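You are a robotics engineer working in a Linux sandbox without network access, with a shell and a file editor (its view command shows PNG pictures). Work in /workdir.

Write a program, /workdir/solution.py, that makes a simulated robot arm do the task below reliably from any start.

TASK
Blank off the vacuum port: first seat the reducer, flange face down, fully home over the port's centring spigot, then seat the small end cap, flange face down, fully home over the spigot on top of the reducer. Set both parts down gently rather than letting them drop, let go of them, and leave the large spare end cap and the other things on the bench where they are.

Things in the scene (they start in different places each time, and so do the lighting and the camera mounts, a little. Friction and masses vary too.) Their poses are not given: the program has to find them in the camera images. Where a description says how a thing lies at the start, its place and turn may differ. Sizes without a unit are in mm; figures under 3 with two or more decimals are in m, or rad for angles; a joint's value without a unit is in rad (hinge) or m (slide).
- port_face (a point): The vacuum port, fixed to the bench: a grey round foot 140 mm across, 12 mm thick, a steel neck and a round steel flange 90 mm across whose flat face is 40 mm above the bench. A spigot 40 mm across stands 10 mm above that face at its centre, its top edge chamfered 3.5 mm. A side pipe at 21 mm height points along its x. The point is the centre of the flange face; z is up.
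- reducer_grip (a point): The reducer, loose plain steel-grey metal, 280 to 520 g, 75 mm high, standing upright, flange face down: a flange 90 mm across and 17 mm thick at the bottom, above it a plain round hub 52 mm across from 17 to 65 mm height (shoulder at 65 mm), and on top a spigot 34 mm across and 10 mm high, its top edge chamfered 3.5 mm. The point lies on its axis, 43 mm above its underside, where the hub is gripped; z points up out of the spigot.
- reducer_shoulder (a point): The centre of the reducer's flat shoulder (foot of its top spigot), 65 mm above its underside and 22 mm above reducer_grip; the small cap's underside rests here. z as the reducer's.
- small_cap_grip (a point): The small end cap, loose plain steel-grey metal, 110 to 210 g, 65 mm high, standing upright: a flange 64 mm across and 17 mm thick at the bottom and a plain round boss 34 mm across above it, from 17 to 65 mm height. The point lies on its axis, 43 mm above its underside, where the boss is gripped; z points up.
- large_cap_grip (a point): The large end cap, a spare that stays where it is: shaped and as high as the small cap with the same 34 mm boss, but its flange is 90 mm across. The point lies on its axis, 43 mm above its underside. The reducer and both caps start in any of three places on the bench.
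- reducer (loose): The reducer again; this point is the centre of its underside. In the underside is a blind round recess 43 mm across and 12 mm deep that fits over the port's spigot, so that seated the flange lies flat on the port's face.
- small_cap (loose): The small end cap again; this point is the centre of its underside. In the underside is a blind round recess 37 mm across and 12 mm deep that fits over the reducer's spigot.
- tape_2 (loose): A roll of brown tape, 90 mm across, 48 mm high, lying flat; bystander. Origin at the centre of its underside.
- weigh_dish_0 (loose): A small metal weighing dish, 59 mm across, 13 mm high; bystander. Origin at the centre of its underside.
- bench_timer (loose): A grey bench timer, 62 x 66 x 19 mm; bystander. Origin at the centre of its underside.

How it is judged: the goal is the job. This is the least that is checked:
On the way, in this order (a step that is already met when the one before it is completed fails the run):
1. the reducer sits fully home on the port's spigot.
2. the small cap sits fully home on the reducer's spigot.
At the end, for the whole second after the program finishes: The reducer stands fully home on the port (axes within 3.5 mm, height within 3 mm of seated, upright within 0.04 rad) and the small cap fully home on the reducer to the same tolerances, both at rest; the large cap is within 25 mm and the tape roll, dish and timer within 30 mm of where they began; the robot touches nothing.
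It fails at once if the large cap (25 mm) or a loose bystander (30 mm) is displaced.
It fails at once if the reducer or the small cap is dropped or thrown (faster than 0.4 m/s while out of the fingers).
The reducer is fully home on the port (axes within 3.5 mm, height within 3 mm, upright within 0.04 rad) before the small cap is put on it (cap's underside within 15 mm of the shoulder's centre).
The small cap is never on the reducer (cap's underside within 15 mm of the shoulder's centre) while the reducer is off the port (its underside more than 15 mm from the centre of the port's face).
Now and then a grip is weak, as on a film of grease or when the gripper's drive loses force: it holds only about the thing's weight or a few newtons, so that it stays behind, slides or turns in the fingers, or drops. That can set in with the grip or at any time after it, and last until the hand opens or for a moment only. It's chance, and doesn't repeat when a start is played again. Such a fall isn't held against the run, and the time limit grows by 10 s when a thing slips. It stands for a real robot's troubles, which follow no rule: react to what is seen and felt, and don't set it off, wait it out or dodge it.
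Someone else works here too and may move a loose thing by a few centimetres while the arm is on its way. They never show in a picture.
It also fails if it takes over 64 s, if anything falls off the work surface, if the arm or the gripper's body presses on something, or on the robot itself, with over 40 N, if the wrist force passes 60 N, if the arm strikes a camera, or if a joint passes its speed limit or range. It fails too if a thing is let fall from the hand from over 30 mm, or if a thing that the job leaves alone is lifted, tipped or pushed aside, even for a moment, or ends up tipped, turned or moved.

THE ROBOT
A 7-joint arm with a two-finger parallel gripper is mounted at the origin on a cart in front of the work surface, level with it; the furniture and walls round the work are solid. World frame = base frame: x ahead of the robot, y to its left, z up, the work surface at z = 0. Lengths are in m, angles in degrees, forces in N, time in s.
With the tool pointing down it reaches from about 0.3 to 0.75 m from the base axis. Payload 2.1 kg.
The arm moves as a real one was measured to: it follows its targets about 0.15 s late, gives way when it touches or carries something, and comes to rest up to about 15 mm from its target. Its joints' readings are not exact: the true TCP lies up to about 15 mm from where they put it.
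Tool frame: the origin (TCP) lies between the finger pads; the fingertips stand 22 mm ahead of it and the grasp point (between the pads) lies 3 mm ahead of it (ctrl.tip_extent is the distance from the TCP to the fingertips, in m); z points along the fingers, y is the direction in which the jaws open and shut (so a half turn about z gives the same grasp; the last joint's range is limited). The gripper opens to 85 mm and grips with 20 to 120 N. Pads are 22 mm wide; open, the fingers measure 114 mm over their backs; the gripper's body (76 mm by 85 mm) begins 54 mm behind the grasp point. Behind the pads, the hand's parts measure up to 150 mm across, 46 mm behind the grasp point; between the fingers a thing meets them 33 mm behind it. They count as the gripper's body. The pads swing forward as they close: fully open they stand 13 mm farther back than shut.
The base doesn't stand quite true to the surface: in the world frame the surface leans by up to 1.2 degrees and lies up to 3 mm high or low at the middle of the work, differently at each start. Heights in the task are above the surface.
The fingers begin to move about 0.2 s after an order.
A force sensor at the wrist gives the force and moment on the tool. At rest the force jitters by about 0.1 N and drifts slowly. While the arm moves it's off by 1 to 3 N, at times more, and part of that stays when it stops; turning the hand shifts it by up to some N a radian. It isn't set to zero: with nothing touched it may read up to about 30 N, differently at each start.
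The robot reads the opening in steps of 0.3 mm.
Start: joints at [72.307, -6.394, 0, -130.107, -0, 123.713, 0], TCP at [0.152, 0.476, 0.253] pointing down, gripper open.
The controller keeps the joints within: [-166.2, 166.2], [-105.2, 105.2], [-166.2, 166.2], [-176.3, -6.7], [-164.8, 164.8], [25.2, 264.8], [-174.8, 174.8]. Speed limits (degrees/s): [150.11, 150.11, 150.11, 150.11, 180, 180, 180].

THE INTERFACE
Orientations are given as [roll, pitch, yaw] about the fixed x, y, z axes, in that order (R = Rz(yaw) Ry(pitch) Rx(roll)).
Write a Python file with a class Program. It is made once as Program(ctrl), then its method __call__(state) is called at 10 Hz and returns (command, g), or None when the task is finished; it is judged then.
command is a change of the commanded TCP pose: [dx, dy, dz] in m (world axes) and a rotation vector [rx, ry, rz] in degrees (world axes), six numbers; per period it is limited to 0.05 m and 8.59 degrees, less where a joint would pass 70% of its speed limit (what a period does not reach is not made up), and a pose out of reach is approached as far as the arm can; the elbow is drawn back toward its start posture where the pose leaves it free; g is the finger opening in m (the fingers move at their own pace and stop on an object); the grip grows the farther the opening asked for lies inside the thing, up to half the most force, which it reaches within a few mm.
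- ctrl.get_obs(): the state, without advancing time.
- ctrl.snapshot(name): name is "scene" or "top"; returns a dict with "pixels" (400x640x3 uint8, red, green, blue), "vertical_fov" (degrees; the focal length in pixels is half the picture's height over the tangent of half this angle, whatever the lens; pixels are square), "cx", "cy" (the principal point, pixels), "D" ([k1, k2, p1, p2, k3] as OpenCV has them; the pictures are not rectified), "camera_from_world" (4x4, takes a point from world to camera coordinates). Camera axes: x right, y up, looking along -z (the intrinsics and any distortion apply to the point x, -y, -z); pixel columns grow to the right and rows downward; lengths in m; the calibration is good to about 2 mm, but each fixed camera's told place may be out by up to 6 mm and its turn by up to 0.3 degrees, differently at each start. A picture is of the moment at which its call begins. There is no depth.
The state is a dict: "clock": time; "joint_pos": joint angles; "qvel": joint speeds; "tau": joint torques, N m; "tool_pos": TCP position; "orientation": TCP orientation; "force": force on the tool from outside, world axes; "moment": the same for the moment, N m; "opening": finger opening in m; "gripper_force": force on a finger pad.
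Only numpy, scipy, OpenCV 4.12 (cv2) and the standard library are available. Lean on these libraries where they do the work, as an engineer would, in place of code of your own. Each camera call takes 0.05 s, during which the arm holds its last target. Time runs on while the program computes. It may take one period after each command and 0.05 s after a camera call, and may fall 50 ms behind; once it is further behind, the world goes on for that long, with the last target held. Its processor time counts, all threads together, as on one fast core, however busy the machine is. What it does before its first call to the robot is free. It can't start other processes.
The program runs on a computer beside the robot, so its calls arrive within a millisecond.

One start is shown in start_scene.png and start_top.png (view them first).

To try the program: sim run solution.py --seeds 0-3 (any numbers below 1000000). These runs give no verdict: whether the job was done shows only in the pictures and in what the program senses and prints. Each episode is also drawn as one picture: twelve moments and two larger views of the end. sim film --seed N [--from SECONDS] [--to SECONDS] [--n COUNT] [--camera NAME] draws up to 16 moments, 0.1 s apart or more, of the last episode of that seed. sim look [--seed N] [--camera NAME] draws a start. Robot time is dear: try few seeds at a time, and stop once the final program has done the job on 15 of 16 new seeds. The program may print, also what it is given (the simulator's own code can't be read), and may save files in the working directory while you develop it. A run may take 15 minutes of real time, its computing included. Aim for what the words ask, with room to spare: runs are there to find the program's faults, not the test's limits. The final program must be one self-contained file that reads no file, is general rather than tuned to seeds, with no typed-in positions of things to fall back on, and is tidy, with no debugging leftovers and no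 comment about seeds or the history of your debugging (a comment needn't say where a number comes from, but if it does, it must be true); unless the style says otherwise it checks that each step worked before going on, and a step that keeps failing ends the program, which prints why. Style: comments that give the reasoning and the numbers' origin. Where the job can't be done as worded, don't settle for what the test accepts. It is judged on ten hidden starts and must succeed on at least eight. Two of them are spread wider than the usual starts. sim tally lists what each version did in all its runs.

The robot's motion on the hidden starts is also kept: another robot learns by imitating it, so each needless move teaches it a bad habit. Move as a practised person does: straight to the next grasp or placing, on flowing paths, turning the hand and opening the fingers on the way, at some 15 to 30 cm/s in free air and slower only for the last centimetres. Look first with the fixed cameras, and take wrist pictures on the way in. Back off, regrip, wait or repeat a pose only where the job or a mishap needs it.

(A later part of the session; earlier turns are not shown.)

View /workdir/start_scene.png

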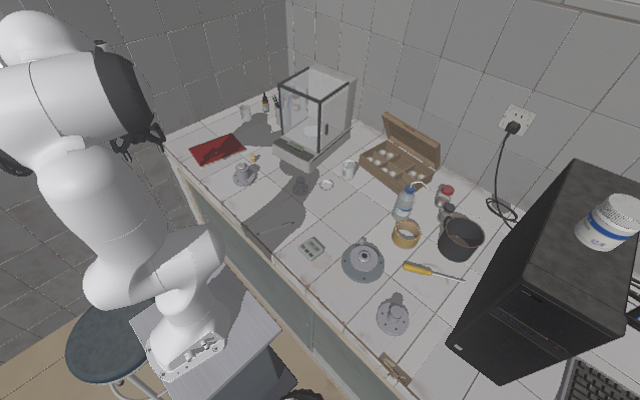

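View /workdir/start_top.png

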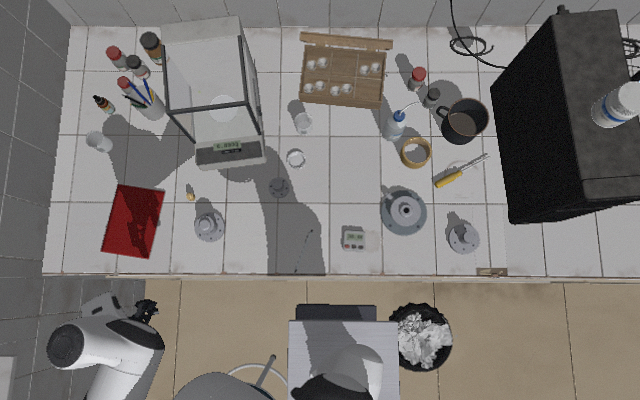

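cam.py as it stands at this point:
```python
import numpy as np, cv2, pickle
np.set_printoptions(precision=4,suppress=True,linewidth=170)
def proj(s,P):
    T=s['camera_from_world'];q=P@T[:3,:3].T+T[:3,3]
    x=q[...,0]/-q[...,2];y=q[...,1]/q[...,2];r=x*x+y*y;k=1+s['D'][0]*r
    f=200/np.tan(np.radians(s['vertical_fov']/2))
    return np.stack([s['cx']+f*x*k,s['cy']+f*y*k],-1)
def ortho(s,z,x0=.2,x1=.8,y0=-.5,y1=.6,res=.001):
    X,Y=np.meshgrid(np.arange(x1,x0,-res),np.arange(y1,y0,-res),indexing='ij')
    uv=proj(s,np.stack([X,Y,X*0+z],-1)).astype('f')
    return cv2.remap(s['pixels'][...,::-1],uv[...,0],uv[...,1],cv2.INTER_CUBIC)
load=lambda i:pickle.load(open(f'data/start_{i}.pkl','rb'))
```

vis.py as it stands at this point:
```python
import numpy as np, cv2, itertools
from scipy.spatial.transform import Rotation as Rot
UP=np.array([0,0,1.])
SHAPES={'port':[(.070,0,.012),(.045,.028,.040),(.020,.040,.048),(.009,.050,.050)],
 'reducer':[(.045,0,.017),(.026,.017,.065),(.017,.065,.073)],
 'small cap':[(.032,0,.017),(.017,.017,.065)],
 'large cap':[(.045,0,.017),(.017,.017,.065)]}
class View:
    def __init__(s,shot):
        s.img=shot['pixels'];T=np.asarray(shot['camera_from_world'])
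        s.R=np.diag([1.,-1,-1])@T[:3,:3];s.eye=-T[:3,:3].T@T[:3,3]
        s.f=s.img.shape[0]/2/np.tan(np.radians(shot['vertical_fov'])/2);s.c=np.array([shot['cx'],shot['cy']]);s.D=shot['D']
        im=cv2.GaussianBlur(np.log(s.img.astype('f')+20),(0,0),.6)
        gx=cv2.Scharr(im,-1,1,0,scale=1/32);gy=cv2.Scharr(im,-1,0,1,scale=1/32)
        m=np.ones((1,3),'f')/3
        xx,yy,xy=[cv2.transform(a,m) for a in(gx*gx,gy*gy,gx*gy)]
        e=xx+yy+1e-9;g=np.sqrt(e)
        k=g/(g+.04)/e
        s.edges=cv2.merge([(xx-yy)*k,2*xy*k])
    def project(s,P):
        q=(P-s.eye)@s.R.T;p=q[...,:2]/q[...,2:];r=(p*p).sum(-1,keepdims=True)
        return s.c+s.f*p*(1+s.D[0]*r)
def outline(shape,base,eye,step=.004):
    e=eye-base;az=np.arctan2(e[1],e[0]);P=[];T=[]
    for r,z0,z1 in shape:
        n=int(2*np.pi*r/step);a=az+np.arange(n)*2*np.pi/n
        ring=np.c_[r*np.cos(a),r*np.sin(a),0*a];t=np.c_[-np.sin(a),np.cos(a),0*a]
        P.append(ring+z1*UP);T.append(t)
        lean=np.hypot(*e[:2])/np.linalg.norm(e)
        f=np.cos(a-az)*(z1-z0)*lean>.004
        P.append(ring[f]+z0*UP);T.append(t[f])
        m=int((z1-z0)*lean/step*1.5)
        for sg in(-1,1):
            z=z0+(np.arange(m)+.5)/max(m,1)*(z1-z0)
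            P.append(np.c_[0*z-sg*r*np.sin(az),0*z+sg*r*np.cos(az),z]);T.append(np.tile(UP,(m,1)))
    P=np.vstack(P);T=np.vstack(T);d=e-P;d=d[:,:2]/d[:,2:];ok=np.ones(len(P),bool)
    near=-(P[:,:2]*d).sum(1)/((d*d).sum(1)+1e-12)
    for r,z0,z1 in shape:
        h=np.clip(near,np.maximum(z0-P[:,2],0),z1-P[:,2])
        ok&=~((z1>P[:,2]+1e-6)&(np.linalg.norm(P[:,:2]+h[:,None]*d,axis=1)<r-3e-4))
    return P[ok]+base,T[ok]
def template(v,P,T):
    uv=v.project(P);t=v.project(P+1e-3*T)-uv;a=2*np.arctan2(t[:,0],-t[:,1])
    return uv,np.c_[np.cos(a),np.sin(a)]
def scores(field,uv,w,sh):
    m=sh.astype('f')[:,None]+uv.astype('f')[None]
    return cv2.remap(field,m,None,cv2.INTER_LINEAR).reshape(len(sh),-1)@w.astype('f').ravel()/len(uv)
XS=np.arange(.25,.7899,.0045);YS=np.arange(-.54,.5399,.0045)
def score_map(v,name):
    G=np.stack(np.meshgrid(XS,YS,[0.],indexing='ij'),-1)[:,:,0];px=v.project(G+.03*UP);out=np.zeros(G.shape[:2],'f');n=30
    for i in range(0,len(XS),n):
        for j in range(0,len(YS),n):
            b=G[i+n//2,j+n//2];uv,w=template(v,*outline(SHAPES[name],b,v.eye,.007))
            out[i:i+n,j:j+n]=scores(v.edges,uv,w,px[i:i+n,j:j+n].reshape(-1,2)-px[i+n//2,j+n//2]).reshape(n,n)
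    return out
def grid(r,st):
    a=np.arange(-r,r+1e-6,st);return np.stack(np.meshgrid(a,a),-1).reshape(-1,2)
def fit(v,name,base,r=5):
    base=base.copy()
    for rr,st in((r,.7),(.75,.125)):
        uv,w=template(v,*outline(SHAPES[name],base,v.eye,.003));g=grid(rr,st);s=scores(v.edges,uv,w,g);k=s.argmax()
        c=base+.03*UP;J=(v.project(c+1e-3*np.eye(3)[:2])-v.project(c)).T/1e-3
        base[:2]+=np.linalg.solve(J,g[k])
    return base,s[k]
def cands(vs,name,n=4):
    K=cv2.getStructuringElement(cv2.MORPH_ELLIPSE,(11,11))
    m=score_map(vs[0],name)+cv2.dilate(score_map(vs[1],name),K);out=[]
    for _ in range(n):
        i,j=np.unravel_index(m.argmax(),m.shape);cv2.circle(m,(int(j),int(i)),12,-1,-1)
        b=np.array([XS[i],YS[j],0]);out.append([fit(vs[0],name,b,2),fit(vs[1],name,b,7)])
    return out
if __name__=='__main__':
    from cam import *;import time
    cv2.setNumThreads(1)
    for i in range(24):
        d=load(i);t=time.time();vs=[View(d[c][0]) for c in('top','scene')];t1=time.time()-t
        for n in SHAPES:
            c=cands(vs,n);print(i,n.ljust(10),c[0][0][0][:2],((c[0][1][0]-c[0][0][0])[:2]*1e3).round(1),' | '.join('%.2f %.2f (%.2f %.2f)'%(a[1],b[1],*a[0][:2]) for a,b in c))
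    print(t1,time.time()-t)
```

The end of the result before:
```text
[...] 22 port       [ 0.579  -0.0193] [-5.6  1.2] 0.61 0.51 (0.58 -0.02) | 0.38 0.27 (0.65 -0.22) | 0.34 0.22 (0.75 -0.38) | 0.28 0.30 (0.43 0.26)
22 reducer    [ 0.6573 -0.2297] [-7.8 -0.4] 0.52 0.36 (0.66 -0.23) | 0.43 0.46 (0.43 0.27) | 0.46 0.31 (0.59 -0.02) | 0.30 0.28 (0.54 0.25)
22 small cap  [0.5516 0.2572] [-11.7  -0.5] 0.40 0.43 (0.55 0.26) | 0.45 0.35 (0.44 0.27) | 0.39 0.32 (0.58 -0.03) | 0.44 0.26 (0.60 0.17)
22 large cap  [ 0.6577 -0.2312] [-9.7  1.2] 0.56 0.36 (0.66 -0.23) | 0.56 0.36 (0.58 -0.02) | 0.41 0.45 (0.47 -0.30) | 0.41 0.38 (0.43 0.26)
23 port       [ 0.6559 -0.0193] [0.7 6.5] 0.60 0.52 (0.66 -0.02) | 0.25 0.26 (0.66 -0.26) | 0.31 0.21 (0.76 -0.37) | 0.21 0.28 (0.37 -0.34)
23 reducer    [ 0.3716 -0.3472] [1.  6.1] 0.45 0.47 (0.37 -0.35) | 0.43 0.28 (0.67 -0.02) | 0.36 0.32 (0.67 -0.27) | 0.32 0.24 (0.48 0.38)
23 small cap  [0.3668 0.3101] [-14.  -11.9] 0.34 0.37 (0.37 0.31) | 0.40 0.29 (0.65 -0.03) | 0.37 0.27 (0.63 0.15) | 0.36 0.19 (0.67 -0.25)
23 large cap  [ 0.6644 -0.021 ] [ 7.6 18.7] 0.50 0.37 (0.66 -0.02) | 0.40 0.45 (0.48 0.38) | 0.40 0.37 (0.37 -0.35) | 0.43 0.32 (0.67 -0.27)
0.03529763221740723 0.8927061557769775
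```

```bash
cd /workdir; python3 -c "
from cam import *
L={11:[(.50,.365),(.405,.295),(.41,-.185),(.658,-.03)],20:[(.425,.36),(.47,.16),(.41,-.42),(.59,.017)],23:[(.48,.38),(.367,.31),(.37,-.347),(.656,-.02)],8:[(.44,.31),(.49,.165),(.406,-.364),(.65,-.04)]}
rows=[]
for i,ps in L.items():
  d=load(i);r=[]
  for c in ['top','scene']:
    for p in ps:
      u,v=proj(d[c][0],np.array([*p,.03])).astype(int)
      r.append(cv2.resize(d[c][0]['pixels'][v-28:v+28,u-28:u+28,::-1],None,fx=4,fy=4,interpolation=0))
  rows.append(np.hstack(r))
cv2.imwrite('a.png',np.vstack(rows))"
```

View /workdir/a.png

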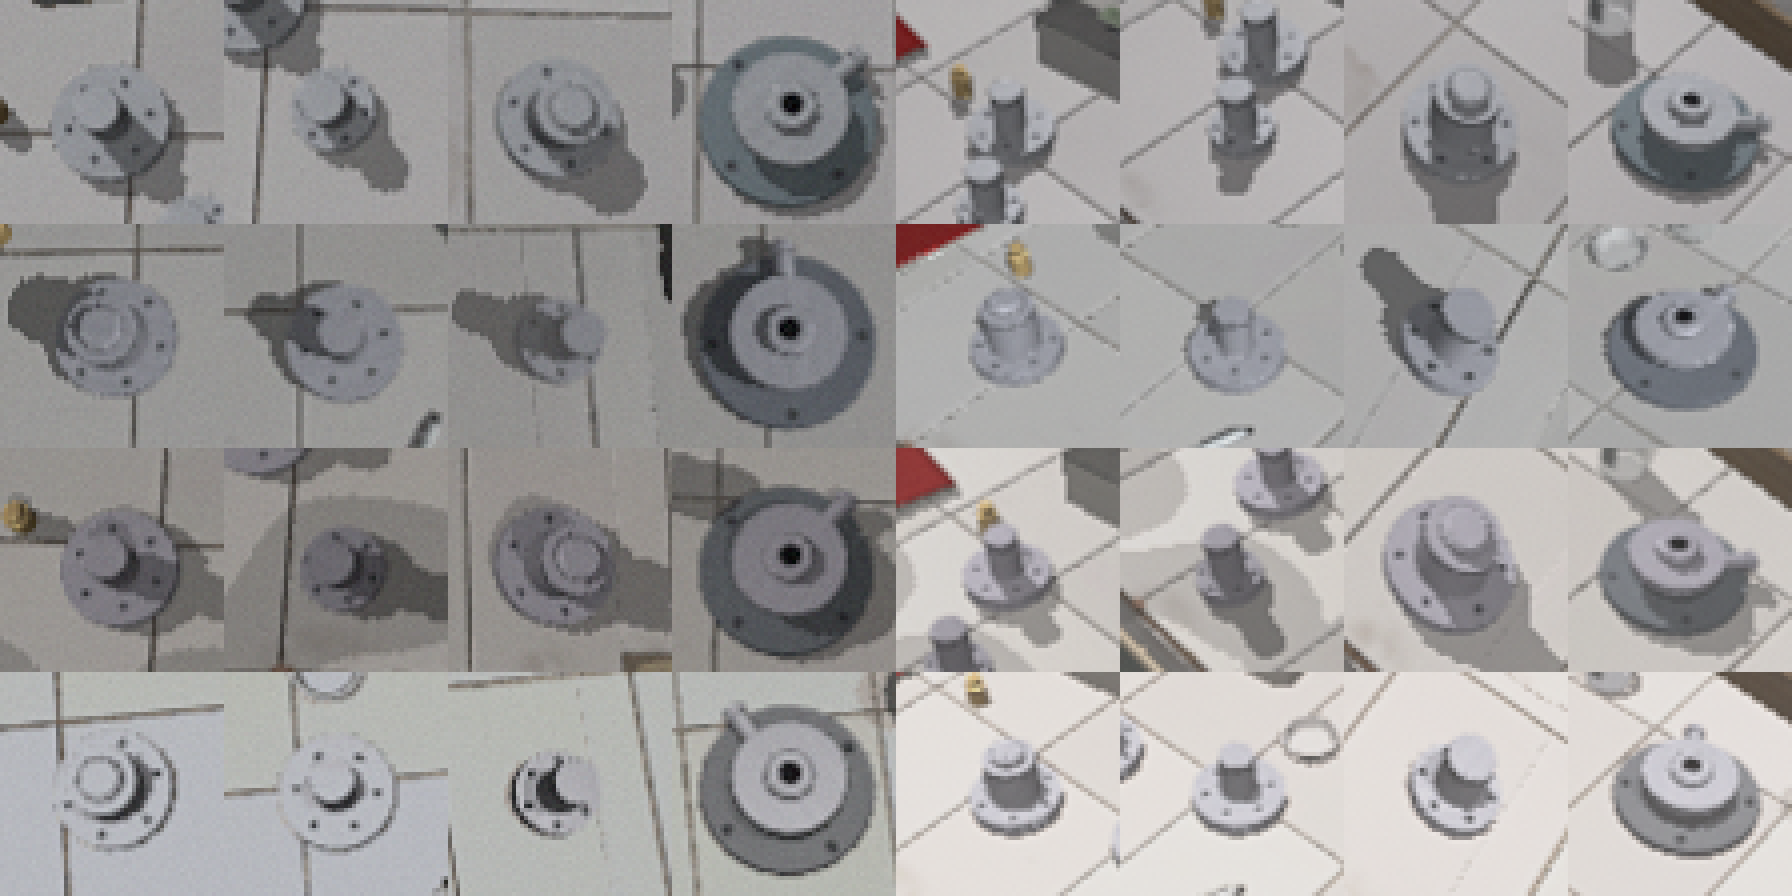

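```bash
cd /workdir; cat > vis2.py <<'E'
from vis import *
import vis,sys
PAR=dict(blur=.5,sat=.012,chroma=2.,sig=1.1,floor=.004)
def edge_field(img):
    im=np.log(img.astype('f')+20)
    c=PAR['chroma']
    im=cv2.transform(im,np.array([[1/3,1/3,1/3],[c*.41,0,-c*.41],[c*.236,-c*.471,c*.236]],'f'))
    im=cv2.merge([cv2.GaussianBlur(a,(0,0),s) for a,s in zip(cv2.split(im),(PAR['blur'],1,1))])
    im=cv2.resize(im,None,fx=2,fy=2,interpolation=cv2.INTER_CUBIC)
    gx=cv2.Scharr(im,-1,1,0,scale=1/16);gy=cv2.Scharr(im,-1,0,1,scale=1/16)
    m=np.ones((1,3),'f')
    xx,yy,xy=[cv2.transform(a,m) for a in(gx*gx,gy*gy,gx*gy)]
    g=np.sqrt(xx+yy)
    a,b=[cv2.GaussianBlur(q,(0,0),1) for q in(xx-yy,2*xy)]
    e,ang=cv2.cartToPolar(a,b);nx,ny=cv2.polarToCart(None,ang/2)
    X,Y=np.meshgrid(np.arange(g.shape[1],dtype='f'),np.arange(g.shape[0],dtype='f'))
    crest=(g>=cv2.remap(g,X+nx,Y+ny,1))&(g>=cv2.remap(g,X-nx,Y-ny,1))
    g=np.maximum(g-PAR['floor'],0)
    k=crest*g/(g+PAR['sat'])/(e+1e-12)*np.float32(PAR['sig']*2.5)
    return cv2.GaussianBlur(cv2.merge([a*k,b*k]),(0,0),PAR['sig'])
def scores(field,uv,w,sh):
    m=(2*sh).astype('f')[:,None]+(2*uv+.5).astype('f')[None]
    return cv2.remap(field,m,None,cv2.INTER_LINEAR).reshape(len(sh),-1)@w.astype('f').ravel()/len(uv)
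vis.scores=scores
def mk(s):
    v=View(s);v.edges=edge_field(v.img);return v
if __name__=='__main__':
    from cam import *
    for a in sys.argv[1:]:k,x=a.split('=');PAR[k]=float(x)
    res={}
    for i in range(24):
        d=load(i);vs=[mk(d[c][0]) for c in('top','scene')];res[i]={}
        for n in SHAPES:
            c=cands(vs,n,5);c.sort(key=lambda q:-q[0][1]-q[1][1])
            if n=='port':port=c[0][0][0]
            else:c=[q for q in c if np.linalg.norm(q[0][0]-port)>.08]
            res[i][n]=c[0]
            print(i,n.ljust(10),((c[0][1][0]-c[0][0][0])[:2]*1e3).round(1),' | '.join('%.2f %.2f (%.2f %.2f)'%(a[1],b[1],*a[0][:2]) for a,b in c[:3]))
    pickle.dump(res,open('res.pkl','wb'))
E
python3 vis2.py
```

```text
0 port       [-2.3  1.5] 0.71 0.63 (0.54 0.03) | 0.17 0.21 (0.65 0.13) | 0.23 0.14 (0.45 -0.10)
0 reducer    [-5.3  0.5] 0.56 0.58 (0.45 -0.10) | 0.36 0.33 (0.49 0.36) | 0.29 0.20 (0.63 0.13)
0 small cap  [-3.5  2.5] 0.51 0.53 (0.56 0.19) | 0.43 0.31 (0.46 -0.11) | 0.35 0.32 (0.64 0.14)
0 large cap  [-1.3  5.7] 0.50 0.58 (0.49 0.36) | 0.54 0.50 (0.45 -0.10) | 0.38 0.23 (0.70 -0.29)
1 port       [ 7.5 -7.1] 0.71 0.62 (0.52 0.12) | 0.32 0.23 (0.73 -0.34) | 0.28 0.21 (0.46 0.26)
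1 reducer    [ 5.7 -5.7] 0.57 0.60 (0.47 0.27) | 0.43 0.29 (0.50 0.39) | 0.35 0.31 (0.63 -0.24)
1 small cap  [ 5.7 -6.1] 0.61 0.58 (0.46 -0.16) | 0.47 0.29 (0.47 0.27) | 0.30 0.34 (0.51 0.40)
1 large cap  [ 5.4 -5.8] 0.61 0.56 (0.50 0.39) | 0.64 0.48 (0.47 0.27) | 0.37 0.26 (0.64 -0.24)
2 port       [-8.4  3.5] 0.65 0.57 (0.59 0.04) | 0.24 0.20 (0.76 -0.37) | 0.23 0.20 (0.45 0.38)
2 reducer    [-7.7  4.2] 0.58 0.49 (0.45 0.38) | 0.32 0.29 (0.48 0.19) | 0.30 0.23 (0.69 -0.27)
2 small cap  [-10.6   1.9] 0.68 0.54 (0.40 -0.33) | 0.40 0.25 (0.64 0.18) | 0.41 0.21 (0.77 -0.17)
2 large cap  [-8.9  2.8] 0.51 0.54 (0.48 0.19) | 0.61 0.39 (0.45 0.38) | 0.40 0.24 (0.69 -0.27)
3 port       [-1.5  3.8] 0.80 0.63 (0.59 0.02) | 0.34 0.26 (0.42 -0.19) | 0.28 0.26 (0.43 0.20)
3 reducer    [-2.5  3. ] 0.66 0.61 (0.42 -0.19) | 0.35 0.35 (0.43 0.20) | 0.27 0.32 (0.68 -0.26)
3 small cap  [-3.3 -0.6] 0.62 0.61 (0.43 0.41) | 0.42 0.28 (0.43 -0.20) | 0.40 0.20 (0.76 -0.18)
3 large cap  [-2.1  3.9] 0.70 0.56 (0.42 -0.19) | 0.55 0.63 (0.43 0.20) | 0.34 0.30 (0.69 -0.26)
4 port       [4.7 1.4] 0.69 0.61 (0.57 0.02) | 0.30 0.20 (0.63 -0.26) | 0.25 0.21 (0.72 -0.34)
4 reducer    [ 8.  -0.6] 0.64 0.70 (0.46 -0.39) | 0.36 0.25 (0.46 0.18) | 0.30 0.32 (0.63 -0.26)
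4 small cap  [-0.2  2.7] 0.57 0.53 (0.52 0.35) | 0.44 0.32 (0.46 -0.40) | 0.34 0.25 (0.62 0.15)
4 large cap  [ 8.1 -1. ] 0.62 0.59 (0.46 -0.39) | 0.54 0.61 (0.46 0.18) | 0.40 0.31 (0.63 -0.26)
5 port       [ 3.1 -0.2] 0.74 0.61 (0.65 0.00) | 0.31 0.27 (0.43 -0.16) | 0.21 0.18 (0.66 -0.24)
5 reducer    [1.2 2.3] 0.65 0.57 (0.53 0.36) | 0.41 0.38 (0.43 -0.17) | 0.32 0.29 (0.65 -0.23)
5 small cap  [0.1 0.9] 0.45 0.48 (0.43 0.17) | 0.46 0.32 (0.54 0.36) | 0.29 0.28 (0.74 0.12)
5 large cap  [ 1. -1.] 0.56 0.60 (0.43 -0.17) | 0.64 0.46 (0.53 0.36) | 0.38 0.31 (0.66 -0.24)
6 port       [3.9 6.7] 0.72 0.64 (0.54 0.05) | 0.29 0.36 (0.43 0.42) | 0.32 0.25 (0.64 -0.22)
6 reducer    [ 3.3 10. ] 0.65 0.58 (0.44 0.43) | 0.36 0.32 (0.65 -0.22) | 0.33 0.30 (0.45 0.19)
6 small cap  [1.8 7.1] 0.45 0.54 (0.52 -0.13) | 0.44 0.35 (0.44 0.44) | 0.40 0.24 (0.76 -0.17)
6 large cap  [ 3.  10.4] 0.66 0.48 (0.44 0.43) | 0.48 0.56 (0.45 0.18) | 0.42 0.29 (0.65 -0.22)
7 port       [-5.6 -0.8] 0.73 0.62 (0.68 -0.00) | 0.31 0.23 (0.40 -0.17) | 0.23 0.23 (0.47 0.23)
7 reducer    [-7.3 -1.3] 0.69 0.64 (0.40 -0.17) | 0.37 0.32 (0.47 0.24) | 0.31 0.30 (0.70 -0.25)
7 small cap  [-2.9  2.1] 0.45 0.58 (0.39 0.34) | 0.44 0.34 (0.40 -0.17) | 0.37 0.22 (0.65 0.16)
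7 large cap  [-7.5 -0.1] 0.74 0.54 (0.40 -0.17) | 0.58 0.66 (0.47 0.24) | 0.39 0.33 (0.70 -0.25)
8 port       [7.7 1.1] 0.74 0.65 (0.65 -0.04) | 0.26 0.24 (0.44 0.31) | 0.25 0.21 (0.64 -0.23)
8 reducer    [3.9 1. ] 0.56 0.55 (0.44 0.32) | 0.35 0.33 (0.49 0.17) | 0.32 0.33 (0.64 -0.24)
8 small cap  [7.1 1.7] 0.56 0.57 (0.41 -0.36) | 0.45 0.30 (0.44 0.32) | 0.44 0.29 (0.76 -0.17)
8 large cap  [5.1 2.8] 0.54 0.59 (0.49 0.17) | 0.60 0.41 (0.44 0.32) | 0.42 0.29 (0.65 -0.24)
9 port       [-7.5  2. ] 0.73 0.64 (0.56 -0.12) | 0.26 0.23 (0.49 0.27) | 0.24 0.21 (0.45 -0.24)
9 reducer    [-10.9   3.2] 0.56 0.56 (0.49 0.28) | 0.45 0.35 (0.46 -0.25) | 0.32 0.27 (0.69 -0.27)
9 small cap  [-10.3   2.9] 0.54 0.48 (0.39 0.39) | 0.44 0.29 (0.49 0.28) | 0.44 0.26 (0.62 0.15)
9 large cap  [-8.6  2.7] 0.61 0.64 (0.46 -0.25) | 0.61 0.45 (0.49 0.28) | 0.37 0.30 (0.69 -0.27)
10 port       [6.8 2.1] 0.71 0.60 (0.65 0.03) | 0.21 0.26 (0.46 0.20) | 0.23 0.24 (0.39 0.33)
10 reducer    [5.8 8.5] 0.56 0.69 (0.39 0.34) | 0.33 0.32 (0.47 0.20) | 0.35 0.29 (0.66 -0.22)
10 small cap  [3.8 0.9] 0.59 0.61 (0.44 -0.31) | 0.40 0.31 (0.39 0.34) | 0.24 0.38 (0.46 0.20)
10 large cap  [6.6 4.6] 0.55 0.67 (0.47 0.20) | 0.65 0.49 (0.39 0.34) | 0.38 0.28 (0.66 -0.24)
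11 port       [ 1.2 -1.4] 0.59 0.50 (0.66 -0.03) | 0.29 0.20 (0.41 -0.18) | 0.26 0.22 (0.67 -0.25)
11 reducer    [ 0.8 -0.6] 0.57 0.42 (0.41 -0.18) | 0.28 0.28 (0.68 -0.26) | 0.31 0.18 (0.62 0.14)
11 small cap  [-2.7 -6. ] 0.41 0.38 (0.41 0.30) | 0.40 0.22 (0.63 0.14) | 0.37 0.23 (0.41 -0.18)
11 large cap  [2.4 0.7] 0.61 0.38 (0.41 -0.19) | 0.49 0.32 (0.50 0.37) | 0.35 0.28 (0.69 -0.27)
12 port       [ 2.8 -5. ] 0.73 0.68 (0.53 -0.15) | 0.25 0.28 (0.36 0.25) | 0.23 0.22 (0.52 0.25)
12 reducer    [-1.5 -7.1] 0.59 0.60 (0.52 0.25) | 0.37 0.32 (0.36 0.25) | 0.32 0.28 (0.69 -0.27)
12 small cap  [ 1.8 -5.3] 0.55 0.63 (0.42 -0.32) | 0.45 0.31 (0.76 -0.17) | 0.42 0.27 (0.52 0.25)
12 large cap  [-3.5 -9.3] 0.58 0.59 (0.36 0.25) | 0.60 0.38 (0.52 0.25) | 0.29 0.32 (0.42 -0.32)
13 port       [-4.8 -1.8] 0.73 0.61 (0.61 -0.07) | 0.26 0.24 (0.44 -0.29) | 0.26 0.23 (0.72 -0.36)
13 reducer    [-5.5 -0.5] 0.53 0.55 (0.47 0.20) | 0.38 0.38 (0.44 -0.30) | 0.34 0.30 (0.68 -0.25)
13 small cap  [-4.4 -0.2] 0.48 0.44 (0.48 0.35) | 0.45 0.29 (0.47 0.20) | 0.39 0.30 (0.65 0.14)
13 large cap  [-5.6 -0.3] 0.54 0.63 (0.44 -0.30) | 0.54 0.42 (0.47 0.20) | 0.42 0.27 (0.68 -0.25)
14 port       [ 2.  -0.4] 0.73 0.68 (0.52 0.05) | 0.30 0.29 (0.42 0.21) | 0.27 0.28 (0.53 0.30)
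14 reducer    [ 1.3 -0.9] 0.68 0.62 (0.54 0.30) | 0.43 0.38 (0.43 0.21) | 0.28 0.25 (0.70 -0.26)
14 small cap  [1.1 0.6] 0.59 0.58 (0.43 -0.19) | 0.45 0.34 (0.55 0.30) | 0.25 0.32 (0.43 0.21)
14 large cap  [-0.1 -1.8] 0.63 0.68 (0.43 0.21) | 0.65 0.46 (0.54 0.30) | 0.39 0.25 (0.71 -0.28)
15 port       [-0.9 -9. ] 0.75 0.59 (0.61 -0.02) | 0.29 0.30 (0.40 0.29) | 0.22 0.25 (0.52 -0.21)
15 reducer    [ 1.2 -7.3] 0.54 0.52 (0.40 0.29) | 0.34 0.32 (0.52 -0.21) | 0.33 0.27 (0.65 -0.24)
15 small cap  [ 0.5 -5.8] 0.47 0.50 (0.56 0.23) | 0.46 0.30 (0.76 -0.17) | 0.46 0.28 (0.40 0.29)
15 large cap  [-4.  -7.9] 0.50 0.61 (0.52 -0.21) | 0.57 0.46 (0.40 0.29) | 0.40 0.25 (0.65 -0.24)
16 port       [6.2 9. ] 0.73 0.66 (0.56 -0.14) | 0.25 0.20 (0.56 0.18) | 0.17 0.26 (0.35 -0.04)
16 reducer    [5.2 9. ] 0.56 0.56 (0.56 0.18) | 0.41 0.29 (0.48 0.35) | 0.36 0.29 (0.66 -0.27)
16 small cap  [ 6.4 11.5] 0.50 0.64 (0.40 -0.20) | 0.41 0.30 (0.56 0.18) | 0.31 0.35 (0.48 0.34)
16 large cap  [5.3 7.8] 0.60 0.57 (0.48 0.35) | 0.61 0.43 (0.56 0.18) | 0.36 0.27 (0.65 -0.27)
17 port       [7.8 1.8] 0.69 0.59 (0.63 -0.02) | 0.28 0.28 (0.36 -0.33) | 0.30 0.21 (0.65 -0.24)
17 reducer    [ 6.1 -2.3] 0.65 0.63 (0.36 -0.34) | 0.40 0.35 (0.49 0.37) | 0.35 0.28 (0.66 -0.25)
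17 small cap  [5.6 3.7] 0.44 0.53 (0.51 0.19) | 0.45 0.36 (0.36 -0.35) | 0.30 0.34 (0.48 0.37)
17 large cap  [ 6.7 -2.6] 0.67 0.57 (0.36 -0.34) | 0.61 0.62 (0.49 0.38) | 0.39 0.28 (0.66 -0.25)
18 port       [ 4.  -6.7] 0.74 0.61 (0.62 0.06) | 0.24 0.23 (0.68 -0.25) | 0.22 0.24 (0.46 0.32)
18 reducer    [ 0.2 -8. ] 0.61 0.58 (0.54 -0.12) | 0.38 0.31 (0.47 0.33) | 0.29 0.30 (0.68 -0.25)
18 small cap  [ 2.  -6.6] 0.56 0.54 (0.38 0.25) | 0.45 0.24 (0.55 -0.13) | 0.33 0.33 (0.46 0.32)
18 large cap  [ 0.3 -7.7] 0.66 0.51 (0.54 -0.12) | 0.52 0.60 (0.47 0.33) | 0.34 0.33 (0.68 -0.25)
19 port       [-10.9  -9.3] 0.75 0.62 (0.48 -0.07) | 0.32 0.31 (0.43 0.41) | 0.23 0.27 (0.33 -0.04)
19 reducer    [-11.3  -8.2] 0.53 0.61 (0.48 0.19) | 0.41 0.37 (0.44 0.41) | 0.32 0.35 (0.68 -0.24)
19 small cap  [-12.1  -8.2] 0.57 0.55 (0.47 -0.34) | 0.37 0.36 (0.43 0.40) | 0.41 0.30 (0.48 0.19)
19 large cap  [-10.9  -6.9] 0.66 0.68 (0.44 0.41) | 0.55 0.48 (0.48 0.19) | 0.38 0.31 (0.68 -0.24)
20 port       [5.8 5.8] 0.67 0.57 (0.59 0.02) | 0.31 0.21 (0.65 -0.28) | 0.25 0.24 (0.43 0.36)
20 reducer    [2.  0.3] 0.55 0.44 (0.43 0.36) | 0.35 0.31 (0.47 0.16) | 0.34 0.25 (0.67 -0.29)
20 small cap  [3.3 6.1] 0.44 0.43 (0.41 -0.42) | 0.50 0.25 (0.43 0.37) | 0.33 0.19 (0.66 0.15)
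20 large cap  [2.6 3.4] 0.52 0.50 (0.47 0.16) | 0.52 0.37 (0.43 0.36) | 0.40 0.28 (0.67 -0.29)
21 port       [0.6 0.4] 0.69 0.64 (0.65 0.02) | 0.28 0.32 (0.44 0.36) | 0.24 0.19 (0.66 -0.25)
21 reducer    [-1.4  1.5] 0.61 0.59 (0.53 0.24) | 0.49 0.39 (0.45 0.36) | 0.31 0.29 (0.67 -0.24)
21 small cap  [1.3 0.6] 0.61 0.65 (0.59 -0.18) | 0.47 0.29 (0.53 0.25) | 0.45 0.22 (0.77 -0.17)
21 large cap  [-1.3  2.1] 0.67 0.63 (0.45 0.36) | 0.63 0.43 (0.53 0.24) | 0.36 0.29 (0.67 -0.24)
22 port       [-7.3  0.8] 0.74 0.59 (0.58 -0.02) | 0.35 0.26 (0.43 0.27) | 0.29 0.17 (0.73 -0.35)
22 reducer    [-7.5 -1.5] 0.57 0.60 (0.43 0.27) | 0.38 0.30 (0.47 -0.30) | 0.37 0.29 (0.66 -0.23)
22 small cap  [-9.9 -2.6] 0.59 0.44 (0.55 0.26) | 0.50 0.36 (0.43 0.27) | 0.38 0.26 (0.59 0.16)
22 large cap  [-5.5  4.8] 0.59 0.56 (0.47 -0.30) | 0.58 0.51 (0.43 0.27) | 0.43 0.30 (0.66 -0.23)
23 port       [1.2 7.1] 0.69 0.56 (0.66 -0.02) | 0.25 0.26 (0.37 -0.34) | 0.26 0.18 (0.76 -0.37)
23 reducer    [0.8 6.4] 0.61 0.60 (0.37 -0.35) | 0.38 0.30 (0.48 0.38) | 0.31 0.29 (0.67 -0.27)
23 small cap  [-3.4  4.8] 0.47 0.42 (0.36 0.31) | 0.35 0.33 (0.37 -0.35) | 0.26 0.32 (0.47 0.37)
23 large cap  [-3.8  4.6] 0.58 0.58 (0.48 0.38) | 0.60 0.51 (0.37 -0.35) | 0.39 0.26 (0.67 -0.27)
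```

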